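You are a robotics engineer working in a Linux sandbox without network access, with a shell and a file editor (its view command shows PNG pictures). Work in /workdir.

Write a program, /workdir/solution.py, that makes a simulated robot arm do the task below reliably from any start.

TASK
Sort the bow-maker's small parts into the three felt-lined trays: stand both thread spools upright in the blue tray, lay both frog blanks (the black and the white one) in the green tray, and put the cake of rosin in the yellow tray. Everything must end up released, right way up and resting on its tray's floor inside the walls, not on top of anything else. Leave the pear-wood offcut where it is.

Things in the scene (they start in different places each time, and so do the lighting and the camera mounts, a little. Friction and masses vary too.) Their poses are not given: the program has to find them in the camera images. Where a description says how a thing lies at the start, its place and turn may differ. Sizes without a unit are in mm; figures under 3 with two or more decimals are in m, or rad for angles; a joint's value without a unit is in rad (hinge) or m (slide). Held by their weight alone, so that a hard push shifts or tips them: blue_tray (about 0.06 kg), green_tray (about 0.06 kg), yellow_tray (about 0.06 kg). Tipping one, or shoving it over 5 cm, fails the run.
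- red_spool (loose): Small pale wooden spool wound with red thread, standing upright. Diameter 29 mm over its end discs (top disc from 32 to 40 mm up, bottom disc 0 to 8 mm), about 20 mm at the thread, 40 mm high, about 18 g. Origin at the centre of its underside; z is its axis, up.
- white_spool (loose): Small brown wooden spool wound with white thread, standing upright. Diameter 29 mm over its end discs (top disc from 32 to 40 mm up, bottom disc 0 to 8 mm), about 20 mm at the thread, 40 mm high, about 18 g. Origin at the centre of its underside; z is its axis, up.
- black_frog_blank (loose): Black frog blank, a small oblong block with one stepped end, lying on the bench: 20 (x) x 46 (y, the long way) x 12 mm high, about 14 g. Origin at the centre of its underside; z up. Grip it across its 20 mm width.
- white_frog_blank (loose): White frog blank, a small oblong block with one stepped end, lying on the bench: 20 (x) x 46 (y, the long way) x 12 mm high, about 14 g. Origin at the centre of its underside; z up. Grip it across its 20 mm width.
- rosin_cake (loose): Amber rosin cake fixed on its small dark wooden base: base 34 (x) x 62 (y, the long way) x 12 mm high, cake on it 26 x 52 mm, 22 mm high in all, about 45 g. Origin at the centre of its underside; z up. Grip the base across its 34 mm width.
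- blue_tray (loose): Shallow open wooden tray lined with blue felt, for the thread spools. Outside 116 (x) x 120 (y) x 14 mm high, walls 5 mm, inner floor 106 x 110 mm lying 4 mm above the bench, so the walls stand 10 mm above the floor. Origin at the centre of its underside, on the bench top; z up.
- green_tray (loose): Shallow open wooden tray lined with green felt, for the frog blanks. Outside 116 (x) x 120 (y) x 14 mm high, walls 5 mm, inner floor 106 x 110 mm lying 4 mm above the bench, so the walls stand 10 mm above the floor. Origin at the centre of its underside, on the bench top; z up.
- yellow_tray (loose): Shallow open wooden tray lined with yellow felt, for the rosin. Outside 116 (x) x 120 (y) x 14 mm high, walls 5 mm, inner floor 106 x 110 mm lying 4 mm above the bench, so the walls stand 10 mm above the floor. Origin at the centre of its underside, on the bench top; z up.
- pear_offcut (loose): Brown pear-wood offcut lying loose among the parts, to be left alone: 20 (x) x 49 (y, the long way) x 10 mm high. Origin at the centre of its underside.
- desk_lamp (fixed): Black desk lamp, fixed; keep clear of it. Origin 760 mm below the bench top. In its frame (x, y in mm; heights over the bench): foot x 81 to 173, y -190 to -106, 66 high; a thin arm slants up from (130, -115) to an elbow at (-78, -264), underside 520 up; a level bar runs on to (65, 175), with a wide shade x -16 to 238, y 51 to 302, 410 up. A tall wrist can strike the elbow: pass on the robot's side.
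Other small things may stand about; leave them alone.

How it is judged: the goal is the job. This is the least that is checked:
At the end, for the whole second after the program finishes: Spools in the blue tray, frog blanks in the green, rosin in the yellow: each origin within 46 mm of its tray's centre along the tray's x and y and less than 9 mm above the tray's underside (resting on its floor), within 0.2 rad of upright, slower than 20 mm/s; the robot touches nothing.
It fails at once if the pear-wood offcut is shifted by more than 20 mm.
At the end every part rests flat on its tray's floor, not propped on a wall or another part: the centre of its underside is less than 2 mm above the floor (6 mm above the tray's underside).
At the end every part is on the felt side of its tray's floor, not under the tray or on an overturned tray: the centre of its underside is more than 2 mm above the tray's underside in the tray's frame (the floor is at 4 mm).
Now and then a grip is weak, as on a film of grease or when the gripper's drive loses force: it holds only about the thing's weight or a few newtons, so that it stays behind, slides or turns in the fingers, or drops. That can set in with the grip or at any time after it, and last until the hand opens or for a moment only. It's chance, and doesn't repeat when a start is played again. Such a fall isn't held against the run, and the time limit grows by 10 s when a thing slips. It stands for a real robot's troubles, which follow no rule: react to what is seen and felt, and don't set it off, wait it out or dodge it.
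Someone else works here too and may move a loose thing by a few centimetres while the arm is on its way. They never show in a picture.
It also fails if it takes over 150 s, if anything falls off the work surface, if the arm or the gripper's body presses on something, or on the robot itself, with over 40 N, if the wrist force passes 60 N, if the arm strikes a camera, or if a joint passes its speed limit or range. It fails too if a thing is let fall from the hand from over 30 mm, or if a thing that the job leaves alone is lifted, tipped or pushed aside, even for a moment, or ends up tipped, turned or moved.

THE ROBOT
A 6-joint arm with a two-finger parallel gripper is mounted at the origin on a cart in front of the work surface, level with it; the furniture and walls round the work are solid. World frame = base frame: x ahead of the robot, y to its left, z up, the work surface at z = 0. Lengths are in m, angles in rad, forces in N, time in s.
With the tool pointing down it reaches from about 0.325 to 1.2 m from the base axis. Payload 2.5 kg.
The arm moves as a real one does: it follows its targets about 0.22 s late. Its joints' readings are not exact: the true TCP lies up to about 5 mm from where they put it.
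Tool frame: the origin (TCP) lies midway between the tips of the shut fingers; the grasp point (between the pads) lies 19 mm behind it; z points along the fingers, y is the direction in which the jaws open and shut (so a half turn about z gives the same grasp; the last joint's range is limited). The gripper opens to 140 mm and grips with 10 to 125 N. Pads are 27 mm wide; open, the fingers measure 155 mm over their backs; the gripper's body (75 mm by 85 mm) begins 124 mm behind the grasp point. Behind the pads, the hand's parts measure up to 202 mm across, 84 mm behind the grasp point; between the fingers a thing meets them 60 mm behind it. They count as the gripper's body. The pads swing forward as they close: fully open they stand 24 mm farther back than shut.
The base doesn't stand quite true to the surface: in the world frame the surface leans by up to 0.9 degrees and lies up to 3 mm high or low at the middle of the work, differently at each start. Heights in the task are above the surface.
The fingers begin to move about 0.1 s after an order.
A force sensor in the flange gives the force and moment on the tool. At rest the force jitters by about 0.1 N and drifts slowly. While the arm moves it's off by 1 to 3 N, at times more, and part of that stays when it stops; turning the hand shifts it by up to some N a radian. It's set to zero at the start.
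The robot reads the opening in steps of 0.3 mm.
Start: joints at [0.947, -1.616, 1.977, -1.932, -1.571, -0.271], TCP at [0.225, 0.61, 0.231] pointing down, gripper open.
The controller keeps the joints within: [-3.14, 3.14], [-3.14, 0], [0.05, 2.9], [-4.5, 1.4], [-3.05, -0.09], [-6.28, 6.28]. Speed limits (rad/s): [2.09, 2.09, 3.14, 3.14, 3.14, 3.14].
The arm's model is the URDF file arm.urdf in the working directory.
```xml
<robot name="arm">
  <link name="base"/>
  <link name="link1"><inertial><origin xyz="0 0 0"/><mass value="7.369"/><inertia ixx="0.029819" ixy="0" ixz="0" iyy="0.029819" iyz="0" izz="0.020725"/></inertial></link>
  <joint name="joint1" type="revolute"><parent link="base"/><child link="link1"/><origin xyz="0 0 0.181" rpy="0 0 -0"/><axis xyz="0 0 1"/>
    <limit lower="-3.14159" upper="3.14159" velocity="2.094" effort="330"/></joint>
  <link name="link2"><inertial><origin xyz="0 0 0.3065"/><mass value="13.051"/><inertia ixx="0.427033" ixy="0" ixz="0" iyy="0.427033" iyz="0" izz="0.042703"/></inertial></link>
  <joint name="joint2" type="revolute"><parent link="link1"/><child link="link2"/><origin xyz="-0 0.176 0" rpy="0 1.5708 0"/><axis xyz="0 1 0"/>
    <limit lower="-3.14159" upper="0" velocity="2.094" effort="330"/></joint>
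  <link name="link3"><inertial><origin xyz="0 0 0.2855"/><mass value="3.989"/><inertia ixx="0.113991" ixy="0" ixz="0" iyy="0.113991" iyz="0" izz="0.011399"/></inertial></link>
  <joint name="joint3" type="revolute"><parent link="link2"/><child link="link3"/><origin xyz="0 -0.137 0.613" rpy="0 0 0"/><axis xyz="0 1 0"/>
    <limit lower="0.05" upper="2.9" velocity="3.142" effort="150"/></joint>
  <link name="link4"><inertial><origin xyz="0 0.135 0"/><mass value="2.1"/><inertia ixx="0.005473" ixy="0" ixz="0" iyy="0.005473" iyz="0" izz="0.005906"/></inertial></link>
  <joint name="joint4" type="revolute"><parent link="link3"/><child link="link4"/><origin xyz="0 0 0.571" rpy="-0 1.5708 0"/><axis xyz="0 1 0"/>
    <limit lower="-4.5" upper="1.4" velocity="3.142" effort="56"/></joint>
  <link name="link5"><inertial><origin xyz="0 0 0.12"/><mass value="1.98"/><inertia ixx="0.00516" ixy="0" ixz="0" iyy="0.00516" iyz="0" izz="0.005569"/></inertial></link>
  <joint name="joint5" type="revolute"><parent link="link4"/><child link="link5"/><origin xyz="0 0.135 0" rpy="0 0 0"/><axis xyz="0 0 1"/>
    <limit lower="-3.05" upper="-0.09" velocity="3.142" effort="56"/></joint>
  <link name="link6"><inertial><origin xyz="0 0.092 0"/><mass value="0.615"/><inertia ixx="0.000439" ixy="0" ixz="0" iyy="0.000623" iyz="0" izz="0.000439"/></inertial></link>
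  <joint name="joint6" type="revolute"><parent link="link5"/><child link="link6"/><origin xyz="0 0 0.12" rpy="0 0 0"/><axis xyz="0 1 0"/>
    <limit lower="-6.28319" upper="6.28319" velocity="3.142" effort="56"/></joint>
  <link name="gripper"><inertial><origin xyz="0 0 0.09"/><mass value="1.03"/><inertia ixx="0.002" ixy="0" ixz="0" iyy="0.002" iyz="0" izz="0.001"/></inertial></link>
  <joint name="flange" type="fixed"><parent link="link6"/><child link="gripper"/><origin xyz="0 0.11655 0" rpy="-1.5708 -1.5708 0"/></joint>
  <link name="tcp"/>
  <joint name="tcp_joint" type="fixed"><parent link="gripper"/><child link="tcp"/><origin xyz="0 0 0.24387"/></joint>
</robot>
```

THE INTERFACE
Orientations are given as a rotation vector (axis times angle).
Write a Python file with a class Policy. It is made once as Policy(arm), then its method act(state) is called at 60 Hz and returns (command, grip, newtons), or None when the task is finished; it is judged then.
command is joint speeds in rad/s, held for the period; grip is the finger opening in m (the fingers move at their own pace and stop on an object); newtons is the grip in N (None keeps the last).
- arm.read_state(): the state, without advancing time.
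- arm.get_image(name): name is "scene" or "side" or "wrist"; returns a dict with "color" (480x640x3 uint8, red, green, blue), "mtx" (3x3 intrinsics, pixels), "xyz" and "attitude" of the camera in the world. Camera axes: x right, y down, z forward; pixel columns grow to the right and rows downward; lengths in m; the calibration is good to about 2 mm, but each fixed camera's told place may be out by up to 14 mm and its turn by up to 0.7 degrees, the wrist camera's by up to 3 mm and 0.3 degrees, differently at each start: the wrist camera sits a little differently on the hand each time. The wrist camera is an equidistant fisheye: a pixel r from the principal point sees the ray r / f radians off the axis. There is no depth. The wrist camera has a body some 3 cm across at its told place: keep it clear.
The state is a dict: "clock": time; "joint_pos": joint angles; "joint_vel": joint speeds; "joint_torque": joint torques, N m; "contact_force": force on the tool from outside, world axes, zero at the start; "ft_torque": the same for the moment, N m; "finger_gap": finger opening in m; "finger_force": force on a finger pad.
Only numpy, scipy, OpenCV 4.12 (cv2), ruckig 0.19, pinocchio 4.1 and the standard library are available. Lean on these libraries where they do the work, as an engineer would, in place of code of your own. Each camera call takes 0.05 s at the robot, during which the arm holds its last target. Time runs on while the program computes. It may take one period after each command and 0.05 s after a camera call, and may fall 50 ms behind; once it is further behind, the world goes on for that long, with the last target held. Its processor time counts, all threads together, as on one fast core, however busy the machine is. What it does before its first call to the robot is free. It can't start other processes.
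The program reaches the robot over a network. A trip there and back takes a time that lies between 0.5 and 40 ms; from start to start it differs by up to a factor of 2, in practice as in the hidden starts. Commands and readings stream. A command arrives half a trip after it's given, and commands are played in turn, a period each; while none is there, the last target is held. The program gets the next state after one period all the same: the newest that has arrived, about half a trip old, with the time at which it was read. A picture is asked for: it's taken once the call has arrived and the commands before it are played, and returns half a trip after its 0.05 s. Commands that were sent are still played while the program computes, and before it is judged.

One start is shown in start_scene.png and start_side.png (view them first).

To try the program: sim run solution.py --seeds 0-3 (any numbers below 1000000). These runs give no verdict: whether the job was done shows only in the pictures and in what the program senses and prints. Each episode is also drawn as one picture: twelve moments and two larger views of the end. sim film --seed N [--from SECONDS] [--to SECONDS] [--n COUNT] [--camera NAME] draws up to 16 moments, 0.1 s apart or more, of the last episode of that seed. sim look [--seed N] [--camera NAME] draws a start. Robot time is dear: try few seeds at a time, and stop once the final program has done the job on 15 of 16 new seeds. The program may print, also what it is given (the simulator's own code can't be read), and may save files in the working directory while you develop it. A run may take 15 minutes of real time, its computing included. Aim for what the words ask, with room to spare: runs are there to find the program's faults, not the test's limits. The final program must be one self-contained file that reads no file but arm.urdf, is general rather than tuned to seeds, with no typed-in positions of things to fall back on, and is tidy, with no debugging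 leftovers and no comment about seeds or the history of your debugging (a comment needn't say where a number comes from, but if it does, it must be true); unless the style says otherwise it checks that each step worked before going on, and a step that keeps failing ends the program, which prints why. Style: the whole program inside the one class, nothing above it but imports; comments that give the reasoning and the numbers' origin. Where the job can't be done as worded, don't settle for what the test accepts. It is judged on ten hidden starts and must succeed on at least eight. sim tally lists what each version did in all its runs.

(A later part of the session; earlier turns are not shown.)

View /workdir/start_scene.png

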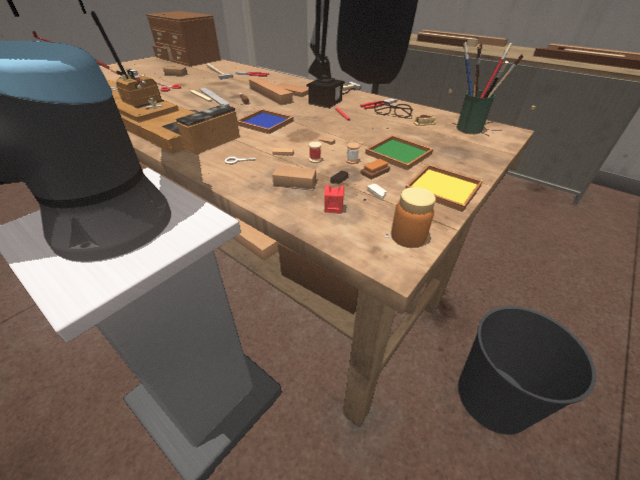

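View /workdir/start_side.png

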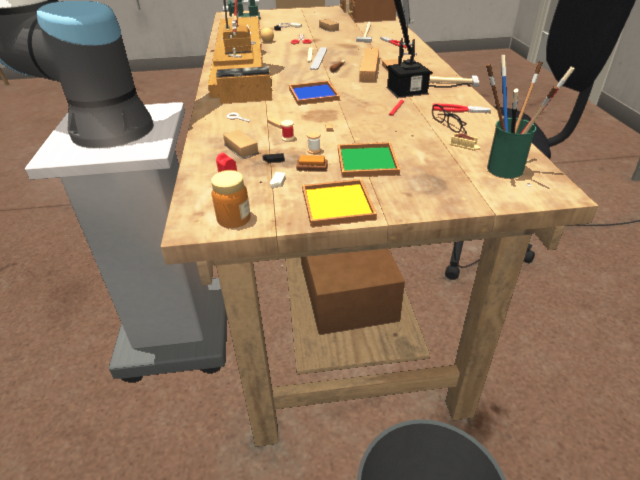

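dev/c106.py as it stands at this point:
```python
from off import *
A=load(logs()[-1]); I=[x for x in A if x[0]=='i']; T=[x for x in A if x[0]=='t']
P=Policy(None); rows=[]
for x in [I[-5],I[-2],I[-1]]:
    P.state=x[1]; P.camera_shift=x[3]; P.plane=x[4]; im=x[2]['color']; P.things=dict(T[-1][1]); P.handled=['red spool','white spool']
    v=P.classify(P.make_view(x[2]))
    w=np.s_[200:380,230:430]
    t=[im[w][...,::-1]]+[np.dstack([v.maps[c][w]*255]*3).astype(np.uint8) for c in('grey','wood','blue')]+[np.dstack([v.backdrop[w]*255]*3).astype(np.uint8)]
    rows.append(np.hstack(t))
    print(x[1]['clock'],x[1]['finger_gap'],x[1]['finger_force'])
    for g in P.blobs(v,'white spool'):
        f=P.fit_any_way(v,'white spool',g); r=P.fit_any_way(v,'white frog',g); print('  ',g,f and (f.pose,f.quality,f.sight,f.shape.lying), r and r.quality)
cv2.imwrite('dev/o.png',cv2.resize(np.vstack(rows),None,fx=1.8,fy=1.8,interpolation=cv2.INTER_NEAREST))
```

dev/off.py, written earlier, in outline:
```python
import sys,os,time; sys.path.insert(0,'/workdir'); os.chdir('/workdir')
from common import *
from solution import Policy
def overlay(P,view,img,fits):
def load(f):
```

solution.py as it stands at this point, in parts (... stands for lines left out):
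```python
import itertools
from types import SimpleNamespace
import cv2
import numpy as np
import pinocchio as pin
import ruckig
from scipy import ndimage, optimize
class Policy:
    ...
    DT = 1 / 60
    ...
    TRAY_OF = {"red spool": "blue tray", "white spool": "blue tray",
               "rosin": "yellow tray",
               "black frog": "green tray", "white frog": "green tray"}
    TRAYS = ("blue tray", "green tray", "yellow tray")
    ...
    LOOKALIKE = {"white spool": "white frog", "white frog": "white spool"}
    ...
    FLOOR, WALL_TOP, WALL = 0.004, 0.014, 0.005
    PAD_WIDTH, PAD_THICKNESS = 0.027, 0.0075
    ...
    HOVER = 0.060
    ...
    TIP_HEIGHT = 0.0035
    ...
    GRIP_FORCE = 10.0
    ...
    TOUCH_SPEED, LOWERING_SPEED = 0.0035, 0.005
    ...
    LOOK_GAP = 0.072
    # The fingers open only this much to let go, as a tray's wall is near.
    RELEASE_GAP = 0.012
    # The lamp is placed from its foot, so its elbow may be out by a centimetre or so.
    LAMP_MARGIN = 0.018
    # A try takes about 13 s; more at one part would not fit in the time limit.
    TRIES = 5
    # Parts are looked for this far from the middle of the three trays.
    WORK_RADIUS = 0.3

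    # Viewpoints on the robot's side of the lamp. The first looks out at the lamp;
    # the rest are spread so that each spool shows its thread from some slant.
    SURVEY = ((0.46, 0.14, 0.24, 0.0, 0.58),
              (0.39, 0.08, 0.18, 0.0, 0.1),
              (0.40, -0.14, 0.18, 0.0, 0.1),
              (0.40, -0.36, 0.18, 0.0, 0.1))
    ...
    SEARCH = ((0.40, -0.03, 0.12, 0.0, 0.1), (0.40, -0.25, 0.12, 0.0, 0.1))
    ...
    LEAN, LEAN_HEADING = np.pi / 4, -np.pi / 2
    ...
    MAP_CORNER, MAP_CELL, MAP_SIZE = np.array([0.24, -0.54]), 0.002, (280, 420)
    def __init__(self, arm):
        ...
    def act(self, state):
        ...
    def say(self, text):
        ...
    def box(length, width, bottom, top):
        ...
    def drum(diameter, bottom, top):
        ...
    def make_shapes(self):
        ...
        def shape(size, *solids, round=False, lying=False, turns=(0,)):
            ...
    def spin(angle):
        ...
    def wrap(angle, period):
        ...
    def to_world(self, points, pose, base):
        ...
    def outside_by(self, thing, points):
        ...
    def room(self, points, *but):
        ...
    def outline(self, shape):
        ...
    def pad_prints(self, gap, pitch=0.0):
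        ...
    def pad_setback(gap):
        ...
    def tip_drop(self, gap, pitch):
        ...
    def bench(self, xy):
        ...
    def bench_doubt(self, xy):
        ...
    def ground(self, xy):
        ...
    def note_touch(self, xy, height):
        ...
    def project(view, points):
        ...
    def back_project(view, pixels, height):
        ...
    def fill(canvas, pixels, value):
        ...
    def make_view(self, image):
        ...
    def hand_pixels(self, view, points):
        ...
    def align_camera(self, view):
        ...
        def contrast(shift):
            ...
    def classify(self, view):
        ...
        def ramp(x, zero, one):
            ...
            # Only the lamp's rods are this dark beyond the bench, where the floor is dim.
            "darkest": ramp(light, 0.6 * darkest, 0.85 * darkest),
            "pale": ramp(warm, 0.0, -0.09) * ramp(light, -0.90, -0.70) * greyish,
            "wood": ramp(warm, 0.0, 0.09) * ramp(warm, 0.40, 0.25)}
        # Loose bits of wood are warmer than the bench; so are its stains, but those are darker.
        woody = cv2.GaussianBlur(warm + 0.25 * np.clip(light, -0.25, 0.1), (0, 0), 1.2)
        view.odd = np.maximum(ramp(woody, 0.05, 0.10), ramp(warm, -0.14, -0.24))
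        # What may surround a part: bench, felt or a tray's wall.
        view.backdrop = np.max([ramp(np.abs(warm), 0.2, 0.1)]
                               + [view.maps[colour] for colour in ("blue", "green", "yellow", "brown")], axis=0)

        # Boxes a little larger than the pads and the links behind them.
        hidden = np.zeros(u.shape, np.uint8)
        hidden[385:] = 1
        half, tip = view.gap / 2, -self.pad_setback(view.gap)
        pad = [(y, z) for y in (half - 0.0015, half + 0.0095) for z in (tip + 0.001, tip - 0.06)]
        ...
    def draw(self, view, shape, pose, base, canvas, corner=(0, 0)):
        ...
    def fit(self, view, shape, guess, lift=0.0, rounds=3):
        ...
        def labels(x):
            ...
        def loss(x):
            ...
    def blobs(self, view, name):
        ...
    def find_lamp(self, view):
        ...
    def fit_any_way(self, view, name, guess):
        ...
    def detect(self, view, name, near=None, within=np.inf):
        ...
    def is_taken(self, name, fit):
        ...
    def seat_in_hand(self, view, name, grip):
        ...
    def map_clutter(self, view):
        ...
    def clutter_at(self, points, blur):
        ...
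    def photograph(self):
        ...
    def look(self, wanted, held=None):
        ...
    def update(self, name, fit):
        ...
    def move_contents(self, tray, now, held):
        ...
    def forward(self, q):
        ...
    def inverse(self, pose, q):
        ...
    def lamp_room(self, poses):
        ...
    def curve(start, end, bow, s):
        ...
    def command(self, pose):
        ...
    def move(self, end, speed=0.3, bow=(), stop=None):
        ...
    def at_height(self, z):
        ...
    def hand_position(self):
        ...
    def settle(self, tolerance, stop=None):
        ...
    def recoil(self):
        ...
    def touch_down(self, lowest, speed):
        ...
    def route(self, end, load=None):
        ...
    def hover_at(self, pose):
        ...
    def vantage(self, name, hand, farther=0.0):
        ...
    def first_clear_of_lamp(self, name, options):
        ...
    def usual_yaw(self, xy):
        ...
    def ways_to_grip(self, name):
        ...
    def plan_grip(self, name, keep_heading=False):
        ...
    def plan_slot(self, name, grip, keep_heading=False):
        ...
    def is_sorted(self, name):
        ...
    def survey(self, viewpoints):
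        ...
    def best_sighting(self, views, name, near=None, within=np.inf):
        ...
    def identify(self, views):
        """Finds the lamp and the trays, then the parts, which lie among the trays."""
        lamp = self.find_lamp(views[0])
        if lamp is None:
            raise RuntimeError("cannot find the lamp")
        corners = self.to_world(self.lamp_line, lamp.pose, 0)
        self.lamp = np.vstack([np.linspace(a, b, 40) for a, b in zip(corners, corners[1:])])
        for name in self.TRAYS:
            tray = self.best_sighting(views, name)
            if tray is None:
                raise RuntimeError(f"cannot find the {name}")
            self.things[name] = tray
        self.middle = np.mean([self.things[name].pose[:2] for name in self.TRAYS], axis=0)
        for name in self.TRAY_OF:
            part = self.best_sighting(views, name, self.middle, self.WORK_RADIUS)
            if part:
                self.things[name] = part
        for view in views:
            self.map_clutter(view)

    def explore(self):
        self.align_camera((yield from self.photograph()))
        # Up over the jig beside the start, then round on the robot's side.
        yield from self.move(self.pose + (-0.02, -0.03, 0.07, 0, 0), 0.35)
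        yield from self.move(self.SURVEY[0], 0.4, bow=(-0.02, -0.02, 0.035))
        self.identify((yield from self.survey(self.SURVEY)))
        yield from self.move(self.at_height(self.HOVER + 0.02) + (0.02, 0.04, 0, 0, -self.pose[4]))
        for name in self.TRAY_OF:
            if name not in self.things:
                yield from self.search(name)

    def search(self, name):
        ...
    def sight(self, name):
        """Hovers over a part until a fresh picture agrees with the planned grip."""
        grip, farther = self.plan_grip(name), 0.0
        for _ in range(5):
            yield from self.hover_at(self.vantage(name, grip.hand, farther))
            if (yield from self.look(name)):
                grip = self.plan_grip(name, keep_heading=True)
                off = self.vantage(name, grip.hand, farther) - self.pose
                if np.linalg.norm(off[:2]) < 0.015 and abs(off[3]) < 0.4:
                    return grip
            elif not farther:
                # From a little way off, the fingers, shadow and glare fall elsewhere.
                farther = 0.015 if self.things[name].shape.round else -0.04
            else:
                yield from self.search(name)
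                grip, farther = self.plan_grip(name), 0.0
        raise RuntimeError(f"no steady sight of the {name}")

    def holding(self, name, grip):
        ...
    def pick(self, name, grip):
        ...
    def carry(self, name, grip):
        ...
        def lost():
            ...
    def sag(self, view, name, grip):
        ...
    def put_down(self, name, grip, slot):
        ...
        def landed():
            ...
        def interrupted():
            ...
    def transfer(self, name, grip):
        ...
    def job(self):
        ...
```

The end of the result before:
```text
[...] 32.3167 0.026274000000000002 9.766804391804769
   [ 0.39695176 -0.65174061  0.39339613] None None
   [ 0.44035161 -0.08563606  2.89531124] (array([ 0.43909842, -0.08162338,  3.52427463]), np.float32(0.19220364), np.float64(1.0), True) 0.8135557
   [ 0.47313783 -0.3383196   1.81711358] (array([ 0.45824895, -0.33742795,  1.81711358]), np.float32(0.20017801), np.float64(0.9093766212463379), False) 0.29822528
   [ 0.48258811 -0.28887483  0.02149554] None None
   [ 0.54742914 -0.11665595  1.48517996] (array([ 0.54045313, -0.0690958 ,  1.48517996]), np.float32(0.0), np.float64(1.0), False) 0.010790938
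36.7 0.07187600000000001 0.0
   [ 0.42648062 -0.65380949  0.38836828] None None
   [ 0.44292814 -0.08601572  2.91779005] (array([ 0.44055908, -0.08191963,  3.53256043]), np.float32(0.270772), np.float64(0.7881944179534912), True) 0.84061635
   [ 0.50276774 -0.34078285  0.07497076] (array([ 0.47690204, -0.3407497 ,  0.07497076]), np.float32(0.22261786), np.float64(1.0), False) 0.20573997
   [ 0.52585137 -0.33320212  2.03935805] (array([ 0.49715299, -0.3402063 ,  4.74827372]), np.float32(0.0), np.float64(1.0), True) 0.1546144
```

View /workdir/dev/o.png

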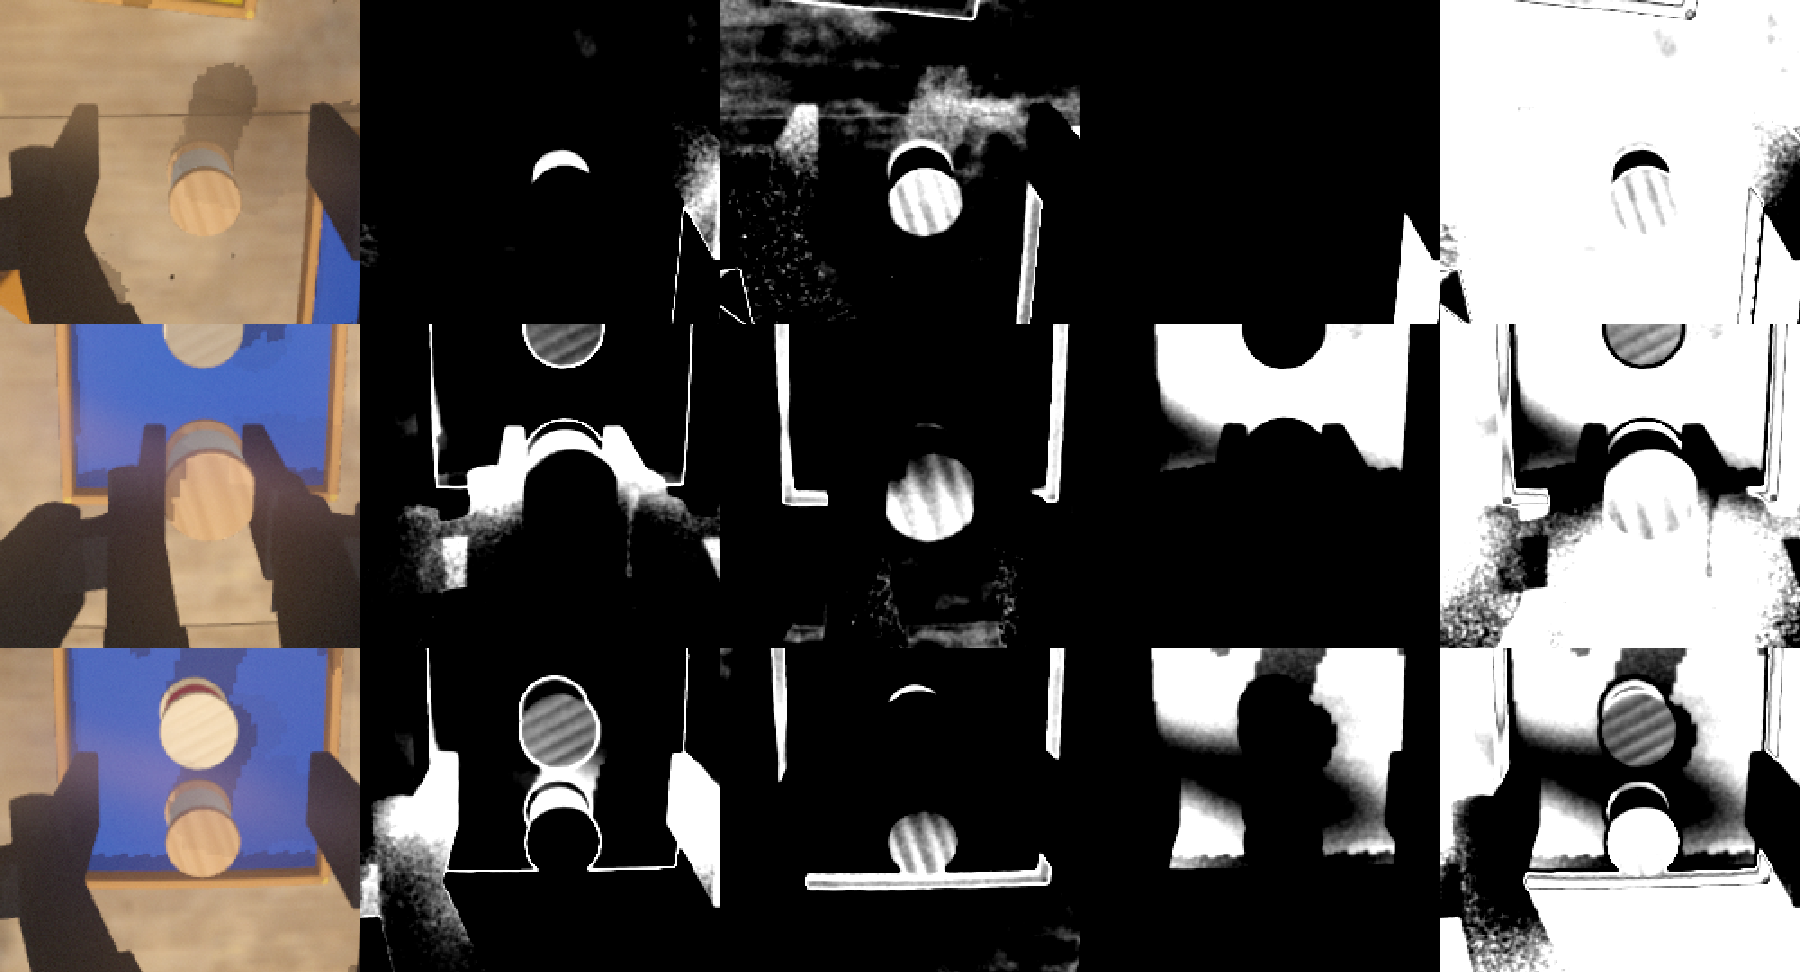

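```bash
cd /workdir && python3 - <<'EOF'
s=open('solution.py').read()
def rep(a,b):
    global s
    assert s.count(a)==1,a
    s=s.replace(a,b)
rep('''        # What may surround a part: bench, felt or a tray's wall.
        view.backdrop = np.max([ramp(np.abs(warm), 0.2, 0.1)]
''','''        # What may surround a part: bench, felt (a smear turns blue to purple) or a tray's wall.
        view.backdrop = np.max([ramp(np.abs(warm), 0.2, 0.1), ramp(v, -0.35, -0.50)]
''')
rep('''        grip, farther = self.plan_grip(name), 0.0
        for _ in range(5):
''','''        grip, farther = self.plan_grip(name), 0.0
        for _ in range(6):
''')
rep('''                yield from self.search(name)
                grip, farther = self.plan_grip(name), 0.0
''','''                expected = self.things[name].pose[:2]
                yield from self.search(name)
                grip, farther = self.plan_grip(name), 0.0
                if np.linalg.norm(self.things[name].pose[:2] - expected) < 0.008:
                    # It is there after all: a smear on the lens spoils only the close view.
                    yield from self.hover_at(self.vantage(name, grip.hand))
                    return grip
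''')
open('solution.py','w').write(s)
EOF
cd dev; python3 c106.py; python3 - <<'EOF'
from off import *
A=load(logs()[-1]); I=[x for x in A if x[0]=='i']; x=I[-1]; P=Policy(None); P.state=x[1]; v=P.make_view(x[2])
r,g,b=cv2.split(v.log);u=r-g;vv=g-b;l=(r+g+b)/3
s=np.stack([p[:260:4,::4].ravel() for p in(u,vv,l)],1);be=np.median(s,0)
for sp in(.12,.06): be=np.median(s[np.abs(s-be)[:,:2].max(1)<sp],0)
for n,(X,Y) in dict(thread=(200,795),felt_smear=(130,770),felt_smear2=(260,805),between=(205,775),top=(200,715),felt=(100,690)).items():
    y=int((Y-648)/1.8)+200;xx=int(X/1.8)+230; print(n,np.round([u[y,xx]-be[0],vv[y,xx]-be[1],l[y,xx]-be[2]],2))
EOF
python3 replay.py 8 2>&1 | tail -40
```

```text
25.175 0.07187600000000001 0.0
   [ 0.551898   -0.22968279  1.72305149] (array([ 0.54104563, -0.23139796,  1.72305149]), np.float32(0.7614943), np.float64(1.0), False) 0.036833208
   [0.77129233 0.09159546 0.17827909] (array([0.77356495, 0.11580876, 3.01458777]), np.float32(0.0), np.float64(0.05), True) None
32.3167 0.026274000000000002 9.766804391804769
   [ 0.39695176 -0.65174061  0.39339613] None None
   [ 0.44035161 -0.08563606  2.89531124] (array([ 0.43909842, -0.08162338,  3.52427463]), np.float32(0.19220364), np.float64(1.0), True) 0.8135557
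   [ 0.47313783 -0.3383196   1.81711358] (array([ 0.45824895, -0.33742795,  1.81711358]), np.float32(0.20321845), np.float64(0.9093766212463379), False) 0.34073165
   [ 0.48258811 -0.28887483  0.02149554] None None
   [ 0.54742914 -0.11665595  1.48517996] (array([ 0.54045313, -0.0690958 ,  1.48517996]), np.float32(0.0), np.float64(1.0), False) 0.010790938
36.7 0.07187600000000001 0.0
   [ 0.42648062 -0.65380949  0.38836828] None None
   [ 0.44292814 -0.08601572  2.91779005] (array([ 0.44055908, -0.08191963,  3.53256043]), np.float32(0.270772), np.float64(0.7881944179534912), True) 0.84061635
   [ 0.50276774 -0.34078285  0.07497076] (array([ 0.47690204, -0.3407497 ,  0.07497076]), np.float32(0.3578959), np.float64(1.0), False) 0.29946405
   [ 0.52585137 -0.33320212  2.03935805] (array([ 0.49715299, -0.3402063 ,  4.74827372]), np.float32(0.0), np.float64(1.0), True) 0.210467
304150 | rs 0.93 0.97 x0.21 | ws 0.74 0.84 x0.22 | rr 0.84 0.85 0.81 x0.17 | bf 0.96 0.98 0.99 x0.37 | wf 0.93 0.88 0.97 0.97 x0.50 
      rs 0.94 [T 0.59 e0] rs 0.93 ws 0.81 [T 0.68 e0] [T 0.70 e0] rs None rr 0.85 [T 0.57 e0] rr 0.82 bf 0.99 [T 0.77 e0] bf 0.94 wf 0.97 [T 0.70 e0] wf 0.96 
304283 | rs 0.89 0.88 0.95 x0.22 | ws 0.95 0.90 0.94 0.83 x0.33 | rr 0.82 0.84 0.85 x0.19 | bf 0.98 0.99 0.98 x0.32 | wf 0.98 0.98 0.98 x0.48 
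      rs 0.92 [T 0.64 e0] rs 0.90 ws 0.87 [T 0.69 e0] rs None rr 0.87 [T 0.56 e0] rr 0.81 bf 0.98 [T 0.77 e0] bf 0.92 wf 0.99 [T 0.70 e0] wf 0.98 
304488 | rs 0.95 0.92 0.96 0.95 x0.35 | ws 0.87 0.78 x0.72 | rr 0.84 0.84 0.82 x0.00 | bf 0.99 0.99 0.96 0.98 x0.37 | wf 0.94 0.99 0.98 x0.49 
      rs 0.87 rs 0.87 [T 0.66 e0] rs 0.89 ws 0.92 [T 0.69 e0] rs None rr 0.87 [T 0.57 e0] rr 0.83 bf 0.99 [T 0.77 e0] bf 0.92 wf 0.95 [T 0.70 e0] wf 0.77 
579657 | rs 0.78 0.72 0.69 x0.35 | ws 0.94 0.93 0.92 0.74 x0.31 | rr 0.73 0.77 0.78 x0.00 | bf 0.93 0.88 0.92 x0.28 | wf 0.91 0.98 0.86 x0.42 
      
582898 | rs 0.93 0.93 x0.22 | ws 0.95 0.95 0.97 0.95 x0.28 | rr 0.83 0.87 0.83 x0.15 | bf 0.98 0.99 0.99 x0.00 | wf 0.95 0.96 0.95 x0.35 
      rs 0.96 [T 0.61 e0] rs 0.94 ws 0.92 [T 0.70 e0] rs None rr 0.87 [T 0.56 e0] rr 0.82 bf 1.00 [T 0.74 e0] bf 0.96 wf 0.95 [T 0.70 e0] wf 0.98 
199508 | rs 0.94 0.96 0.94 x0.36 | ws 0.90 0.86 0.91 x0.23 | rr 0.80 0.81 0.80 x0.00 | bf 0.97 0.96 0.98 0.97 x0.37 | wf 0.96 0.92 0.98 0.87 x0.82 
      ws 0.91 rs 0.92 [T 0.79 e0] rs 0.88 ws 0.93 ws 0.95 [T 0.66 e0] ws 0.85 
199781 | rs 0.90 0.84 0.93 x0.36 | ws 0.89 0.83 0.92 x0.27 | rr 0.82 0.89 0.84 x0.00 | bf 0.98 0.99 0.97 x0.35 | wf 0.97 0.93 0.97 0.97 x0.31 
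      ws 0.90 rs 0.92 [T 0.67 e0] rs 0.90 ws None ws 0.86 ws 0.91 [T 0.67 e0] rs 0.86 
581356 | rs 0.89 0.88 0.95 x0.22 | ws 0.95 0.90 0.94 0.83 x0.33 | rr 0.82 0.84 0.85 x0.19 | bf 0.98 0.99 0.98 x0.32 | wf 0.98 0.98 0.98 x0.48 
      ws 0.88 rs 0.91 [T 0.63 e1] rs 0.92 ws 0.88LYING [T 0.40 e0] ws 0.70LYING ws 0.71LYING [T None] [T None] 
581359 | rs 0.93 0.97 x0.21 | ws 0.74 0.84 x0.22 | rr 0.84 0.85 0.81 x0.17 | bf 0.96 0.98 0.99 x0.37 | wf 0.93 0.88 0.97 0.97 x0.50 
      ws 0.79 
901399 | rs 0.90 0.94 x0.34 | ws 0.75 0.87 0.88 x0.33 | rr 0.61 0.72 0.62 x0.00 | bf 0.89 0.68 0.93 0.86 x0.31 | wf 0.85 0.93 0.79 x0.30 
      rs 0.82 [T None] rs 0.87LYING ws 0.90 [T 0.47 e0] ws 0.68 rr 0.65 [T 0.77 e0] rr None bf 0.90 [T 0.73 e0] bf 0.96 wf 0.97 [T 0.77 e0] bf None rs 0.87LYING [T None] 
901560 | rs 0.93 0.89 0.90 x0.92 | ws 0.88 0.90 x0.25 | rr 0.80 0.82 0.79 x0.15 | bf 0.99 0.93 0.95 0.95 x0.34 | wf 0.91 0.95 0.92 x0.23 
      rs 0.94 [T 0.83 e0] rs 0.88LYING ws 0.91 [T 0.51 e0] ws 0.75 rr 0.83 rr 0.75 bf 0.97 [T 0.77 e0] bf 0.94 wf 0.94 [T 0.82 e0] wf 0.97 rs 0.86LYING [T 0.61 e0] rs 0.86LYING rs 0.88LYING [T None] rs 0.96 
420166 | rs 0.89 0.88 0.95 x0.22 | ws 0.95 0.90 0.94 0.83 x0.33 | rr 0.82 0.84 0.85 x0.19 | bf 0.98 0.99 0.98 x0.32 | wf 0.98 0.98 0.98 x0.48 
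      ws 0.88 rs 0.92 [T 0.64 e1] rs 0.92 ws 0.88LYING [T 0.40 e0] ws 0.70LYING ws 0.71LYING ws 0.85 
680786 | rs 0.90 0.94 x0.34 | ws 0.75 0.87 0.88 x0.33 | rr 0.61 0.72 0.62 x0.00 | bf 0.89 0.68 0.93 0.86 x0.31 | wf 0.85 0.93 0.79 x0.30 
      rs 0.83 rs 0.65LYING ws 0.95 [T 0.53 e1] ws 0.79 rr 0.66 wf None bf 0.85 bf 0.94 wf 0.50LYING wf 0.49LYING wf None wf 0.47LYING wf None 
682041 | rs 0.91 0.93 x0.21 | ws 0.89 0.77 x0.44 | rr 0.85 0.77 0.80 0.78 x0.00 | bf 0.94 0.91 0.77 x0.35 | wf 0.94 0.99 0.91 x0.43 
      rs 0.85 [T 0.67 e0] rs 0.86LYING ws 0.81 [T 0.57 e0] rs 0.85LYING rr 0.82 rr 0.81 bf 0.97 bf 0.96 wf 0.98 [T 0.74 e0] wf 0.99 rs 0.88LYING [T 0.53 e0] rs 0.86LYING rr 0.85 [T 0.60 e0] rr 0.60 bf 0.97 [T 0.68 e0] bf 0.96 rs 0.87LYING rs 0.92 
944429 | rs 0.92 0.81 x0.34 | ws 0.91 0.85 x0.39 | rr 0.79 0.75 0.71 x0.00 | bf 0.73 0.64 x0.18 | wf 0.88 0.91 0.74 x0.41 
      rs 0.87 rs 0.88 [T 0.55 e1] rs 0.94 ws 0.92 [T 0.60 e1] [T 0.60 e0] rs None rr 0.84 [T 0.55 e0] rr 0.44 
564283 | rs 0.89 0.95 x0.32 | ws 0.94 0.93 0.93 0.89 x0.29 | rr 0.74 0.77 0.80 x0.00 | bf 0.84 0.87 0.91 0.97 x0.33 | wf 0.72 0.96 0.74 x0.84 
      rs 0.80 [T 0.46 e1] rs 0.88 ws 0.80 [T 0.58 e0] [T 0.57 e0] rs None 
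Traceback (most recent call last):
  File "<stdin>", line 1, in <module>
  File "/workdir/dev/off.py", line 2, in <module>
    from common import *
ModuleNotFoundError: No module named 'common'
```

```bash
cd /workdir/dev && cat > fp.py <<'EOF'
from off import *
tiles=[]
for f in logs():
    A=load(f); I=[x for x in A if x[0]=='i']
    if len(I)<5: continue
    P=Policy(None); P.camera_shift=I[1][3]; V=[]
    for _,st,im,sh,pl in I[1:5]: P.state=st; v=P.classify(P.make_view(im)); v.im=im['color']; V.append(v)
    try: P.identify(V)
    except RuntimeError as e: print(f,e); continue
    for n in P.TRAY_OF:
        if n not in P.things: continue
        t=P.things[n]
        for k,v in enumerate(V):
            for g in P.blobs(v,n):
                if np.linalg.norm(g[:2]-P.middle)>.35: continue
                x=P.fit_any_way(v,n,g)
                if x and x.sight>.5 and x.quality>.45 and np.linalg.norm(x.pose[:2]-t.pose[:2])>.03:
                    riv=n in P.LOOKALIKE and P.fit_any_way(v,P.LOOKALIKE[n],g)
                    print(f[-10:-4],n,k,np.round(x.pose[:2]*1e3),'q%.2f s%.2f true %.2f'%(x.quality,x.sight,t.quality*t.sight),'d %.0f'%(1e3*np.linalg.norm(x.pose[:2]-P.middle)),'taken',P.is_taken(n,x),'rival',riv and round(riv.quality,2))
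                    u,w=P.project(v,np.r_[x.pose[:2],0.01]).astype(int); c=cv2.copyMakeBorder(v.im,50,50,50,50,0)[w:w+100,u:u+100,::-1]
                    c=cv2.resize(c,(200,200)); cv2.putText(c,'%s %s %.2f'%(f[-8:-4],n,x.quality),(2,12),0,.4,(255,255,255)); tiles.append(c)
tiles+=[tiles[0]*0]*(-len(tiles)%7)
cv2.imwrite('dev/o.png',np.vstack([np.hstack(tiles[i:i+7]) for i in range(0,len(tiles),7)]))
EOF
python3 fp.py
```

View /workdir/dev/o.png

```text
815920 white frog 0 [ 515. -202.] q0.47 s0.50 true 0.99 d 52 taken True rival 0.93
816192 white frog 2 [ 509. -137.] q0.50 s1.00 true 0.97 d 62 taken True rival 0.0
304150 white frog 2 [ 509. -137.] q0.50 s1.00 true 0.97 d 62 taken True rival 0.0
304283 white frog 0 [ 512. -220.] q0.48 s0.57 true 0.98 d 56 taken True rival 0.93
304488 white spool 0 [ 555. -228.] q0.65 s1.00 true 0.87 d 78 taken False rival 0.32
304488 white spool 1 [ 554. -226.] q0.72 s1.00 true 0.87 d 75 taken True rival 0.34
304488 white frog 2 [ 554. -209.] q0.49 s1.00 true 0.99 d 58 taken True rival 0.08
199508 white frog 0 [902. -39.] q0.82 s1.00 true 0.98 d 340 taken False rival 0.22
581356 white frog 0 [ 512. -220.] q0.48 s0.57 true 0.98 d 56 taken True rival 0.93
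581359 white frog 2 [ 509. -137.] q0.50 s1.00 true 0.97 d 62 taken True rival 0.0
901560 red spool 0 [440.   4.] q0.92 s1.00 true 0.93 d 189 taken False rival False
420166 white frog 0 [ 512. -220.] q0.48 s0.57 true 0.98 d 56 taken True rival 0.93
564283 white frog 0 [907. -37.] q0.84 s1.00 true 0.96 d 346 taken False rival 0.21
```

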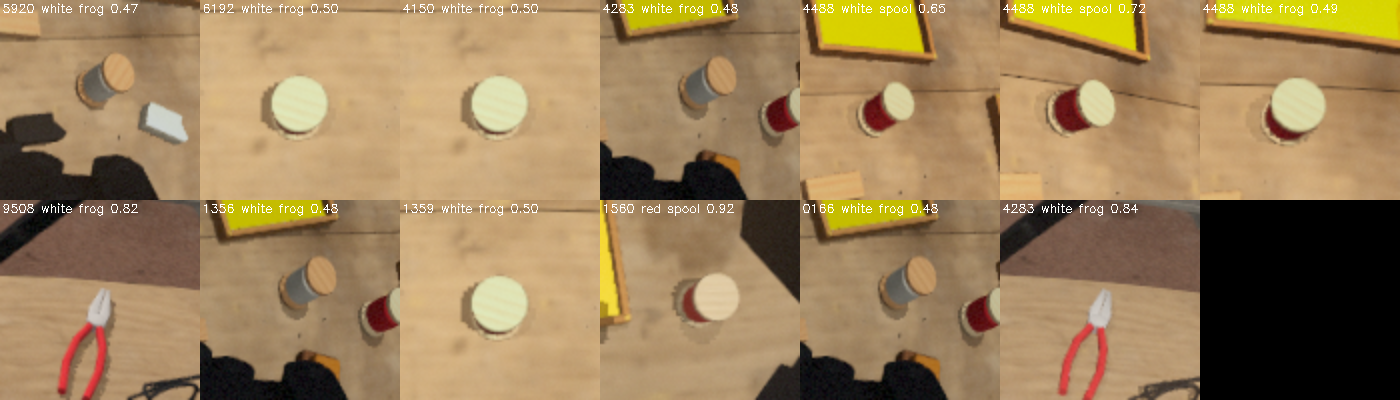

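```bash
cd /workdir && python3 - <<'EOF'
s=open('solution.py').read()
def rep(a,b):
    global s
    assert s.count(a)==1,a
    s=s.replace(a,b)
rep('''        self.middle = np.mean([self.things[name].pose[:2] for name in self.TRAYS], axis=0)
''','''        # The trays stand in an arc, with the parts on the robot's side of it.
        self.middle = np.mean([self.things[name].pose[:2] for name in self.TRAYS], axis=0) - (0.06, 0)
''')
rep('''    # Parts are looked for this far from the middle of the three trays.
''','''    # Parts are looked for this far from the middle of the work. Farther off lie
    # tools that resemble them, such as pliers whose head passes for the white frog.
''')
open('solution.py','w').write(s)
EOF
cd dev; sed -i 's/    for n in P.TRAY_OF:\n        if n not/XX/' fp.py; python3 - <<'EOF'
s=open('fp.py').read()
s=s.replace("    for n in P.TRAY_OF:\n","    print(f[-10:-4],np.round(P.middle*1e3),[int(1e3*np.linalg.norm(t.pose[:2]-P.middle)) for t in P.things.values()])\n    for n in P.TRAY_OF:\n").replace('>.35','>.42')
open('fp.py','w').write(s)
EOF
python3 fp.py
```

```text
042497 [ 454. -141.] [163, 211, 309, 78, 101, 133, 10, 53]
204991 [ 454. -141.] [163, 211, 309, 78, 101, 133, 10, 53]
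815920 [ 496. -170.] [351, 203, 227, 171, 44, 97, 34, 92]
815920 white frog 0 [ 515. -202.] q0.47 s0.50 true 0.99 d 37 taken True rival 0.93
816192 [ 471. -195.] [205, 292, 171, 68, 152, 83, 59, 100]
816192 white frog 2 [ 509. -137.] q0.50 s1.00 true 0.97 d 70 taken True rival 0.0
303983 [ 475. -178.] [214, 199, 299, 117, 97, 189, 31, 75]
304150 [ 471. -195.] [205, 292, 171, 68, 152, 83, 59, 100]
304150 white frog 2 [ 509. -137.] q0.50 s1.00 true 0.97 d 70 taken True rival 0.0
304283 [ 468. -166.] [236, 280, 164, 135, 74, 57, 134, 65]
304283 white frog 0 [ 512. -220.] q0.48 s0.57 true 0.98 d 70 taken True rival 0.93
304488 [ 492. -150.] [312, 243, 172, 73, 82, 119, 212, 138]
304488 white spool 0 [ 555. -228.] q0.65 s1.00 true 0.87 d 100 taken False rival 0.32
304488 white spool 1 [ 554. -226.] q0.72 s1.00 true 0.87 d 97 taken True rival 0.34
304488 white frog 0 [898. -38.] q0.79 s1.00 true 0.99 d 422 taken False rival 0.11
304488 white frog 2 [ 554. -209.] q0.49 s1.00 true 0.99 d 85 taken True rival 0.08
579657 [ 474. -155.] [221, 148, 263, 145, 177, 67, 107, 29]
582898 [ 482. -161.] [203, 183, 255, 113, 119, 59, 38, 84]
199508 [ 522. -154.] [260, 230, 161, 154, 182, 48, 84, 56]
199508 white frog 0 [902. -39.] q0.82 s1.00 true 0.98 d 397 taken False rival 0.22
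199781 [ 473. -135.] [217, 158, 263, 107, 164, 54, 49, 82]
581356 [ 468. -166.] [236, 280, 164, 135, 74, 57, 134, 65]
581356 white frog 0 [ 512. -220.] q0.48 s0.57 true 0.98 d 70 taken True rival 0.93
581359 [ 471. -195.] [205, 292, 171, 68, 152, 83, 59, 100]
581359 white frog 2 [ 509. -137.] q0.50 s1.00 true 0.97 d 70 taken True rival 0.0
901399 [ 486. -178.] [150, 206, 268, 108, 175, 77, 63, 53]
901560 [ 472. -161.] [218, 159, 281, 148, 30, 76, 112, 58]
901560 red spool 0 [440.   4.] q0.92 s1.00 true 0.93 d 168 taken False rival False
420166 [ 468. -166.] [236, 280, 164, 135, 74, 57, 134, 65]
420166 white frog 0 [ 512. -220.] q0.48 s0.57 true 0.98 d 70 taken True rival 0.93
680786 [ 486. -178.] [150, 206, 268, 108, 175, 77, 63, 53]
682041 [ 500. -172.] [250, 212, 138, 158, 130, 37, 65, 83]
682041 white frog 0 [897. -35.] q0.85 s1.00 true 0.99 d 420 taken False rival 0.16
944429 [ 496. -139.] [210, 263, 142, 83, 77, 130, 46, 71]
944429 white frog 0 [896. -37.] q0.82 s1.00 true 0.91 d 413 taken False rival 0.23
564283 [ 513. -126.] [213, 286, 178, 224, 107, 48, 32, 92]
564283 white frog 0 [907. -37.] q0.84 s1.00 true 0.96 d 404 taken False rival 0.21
```

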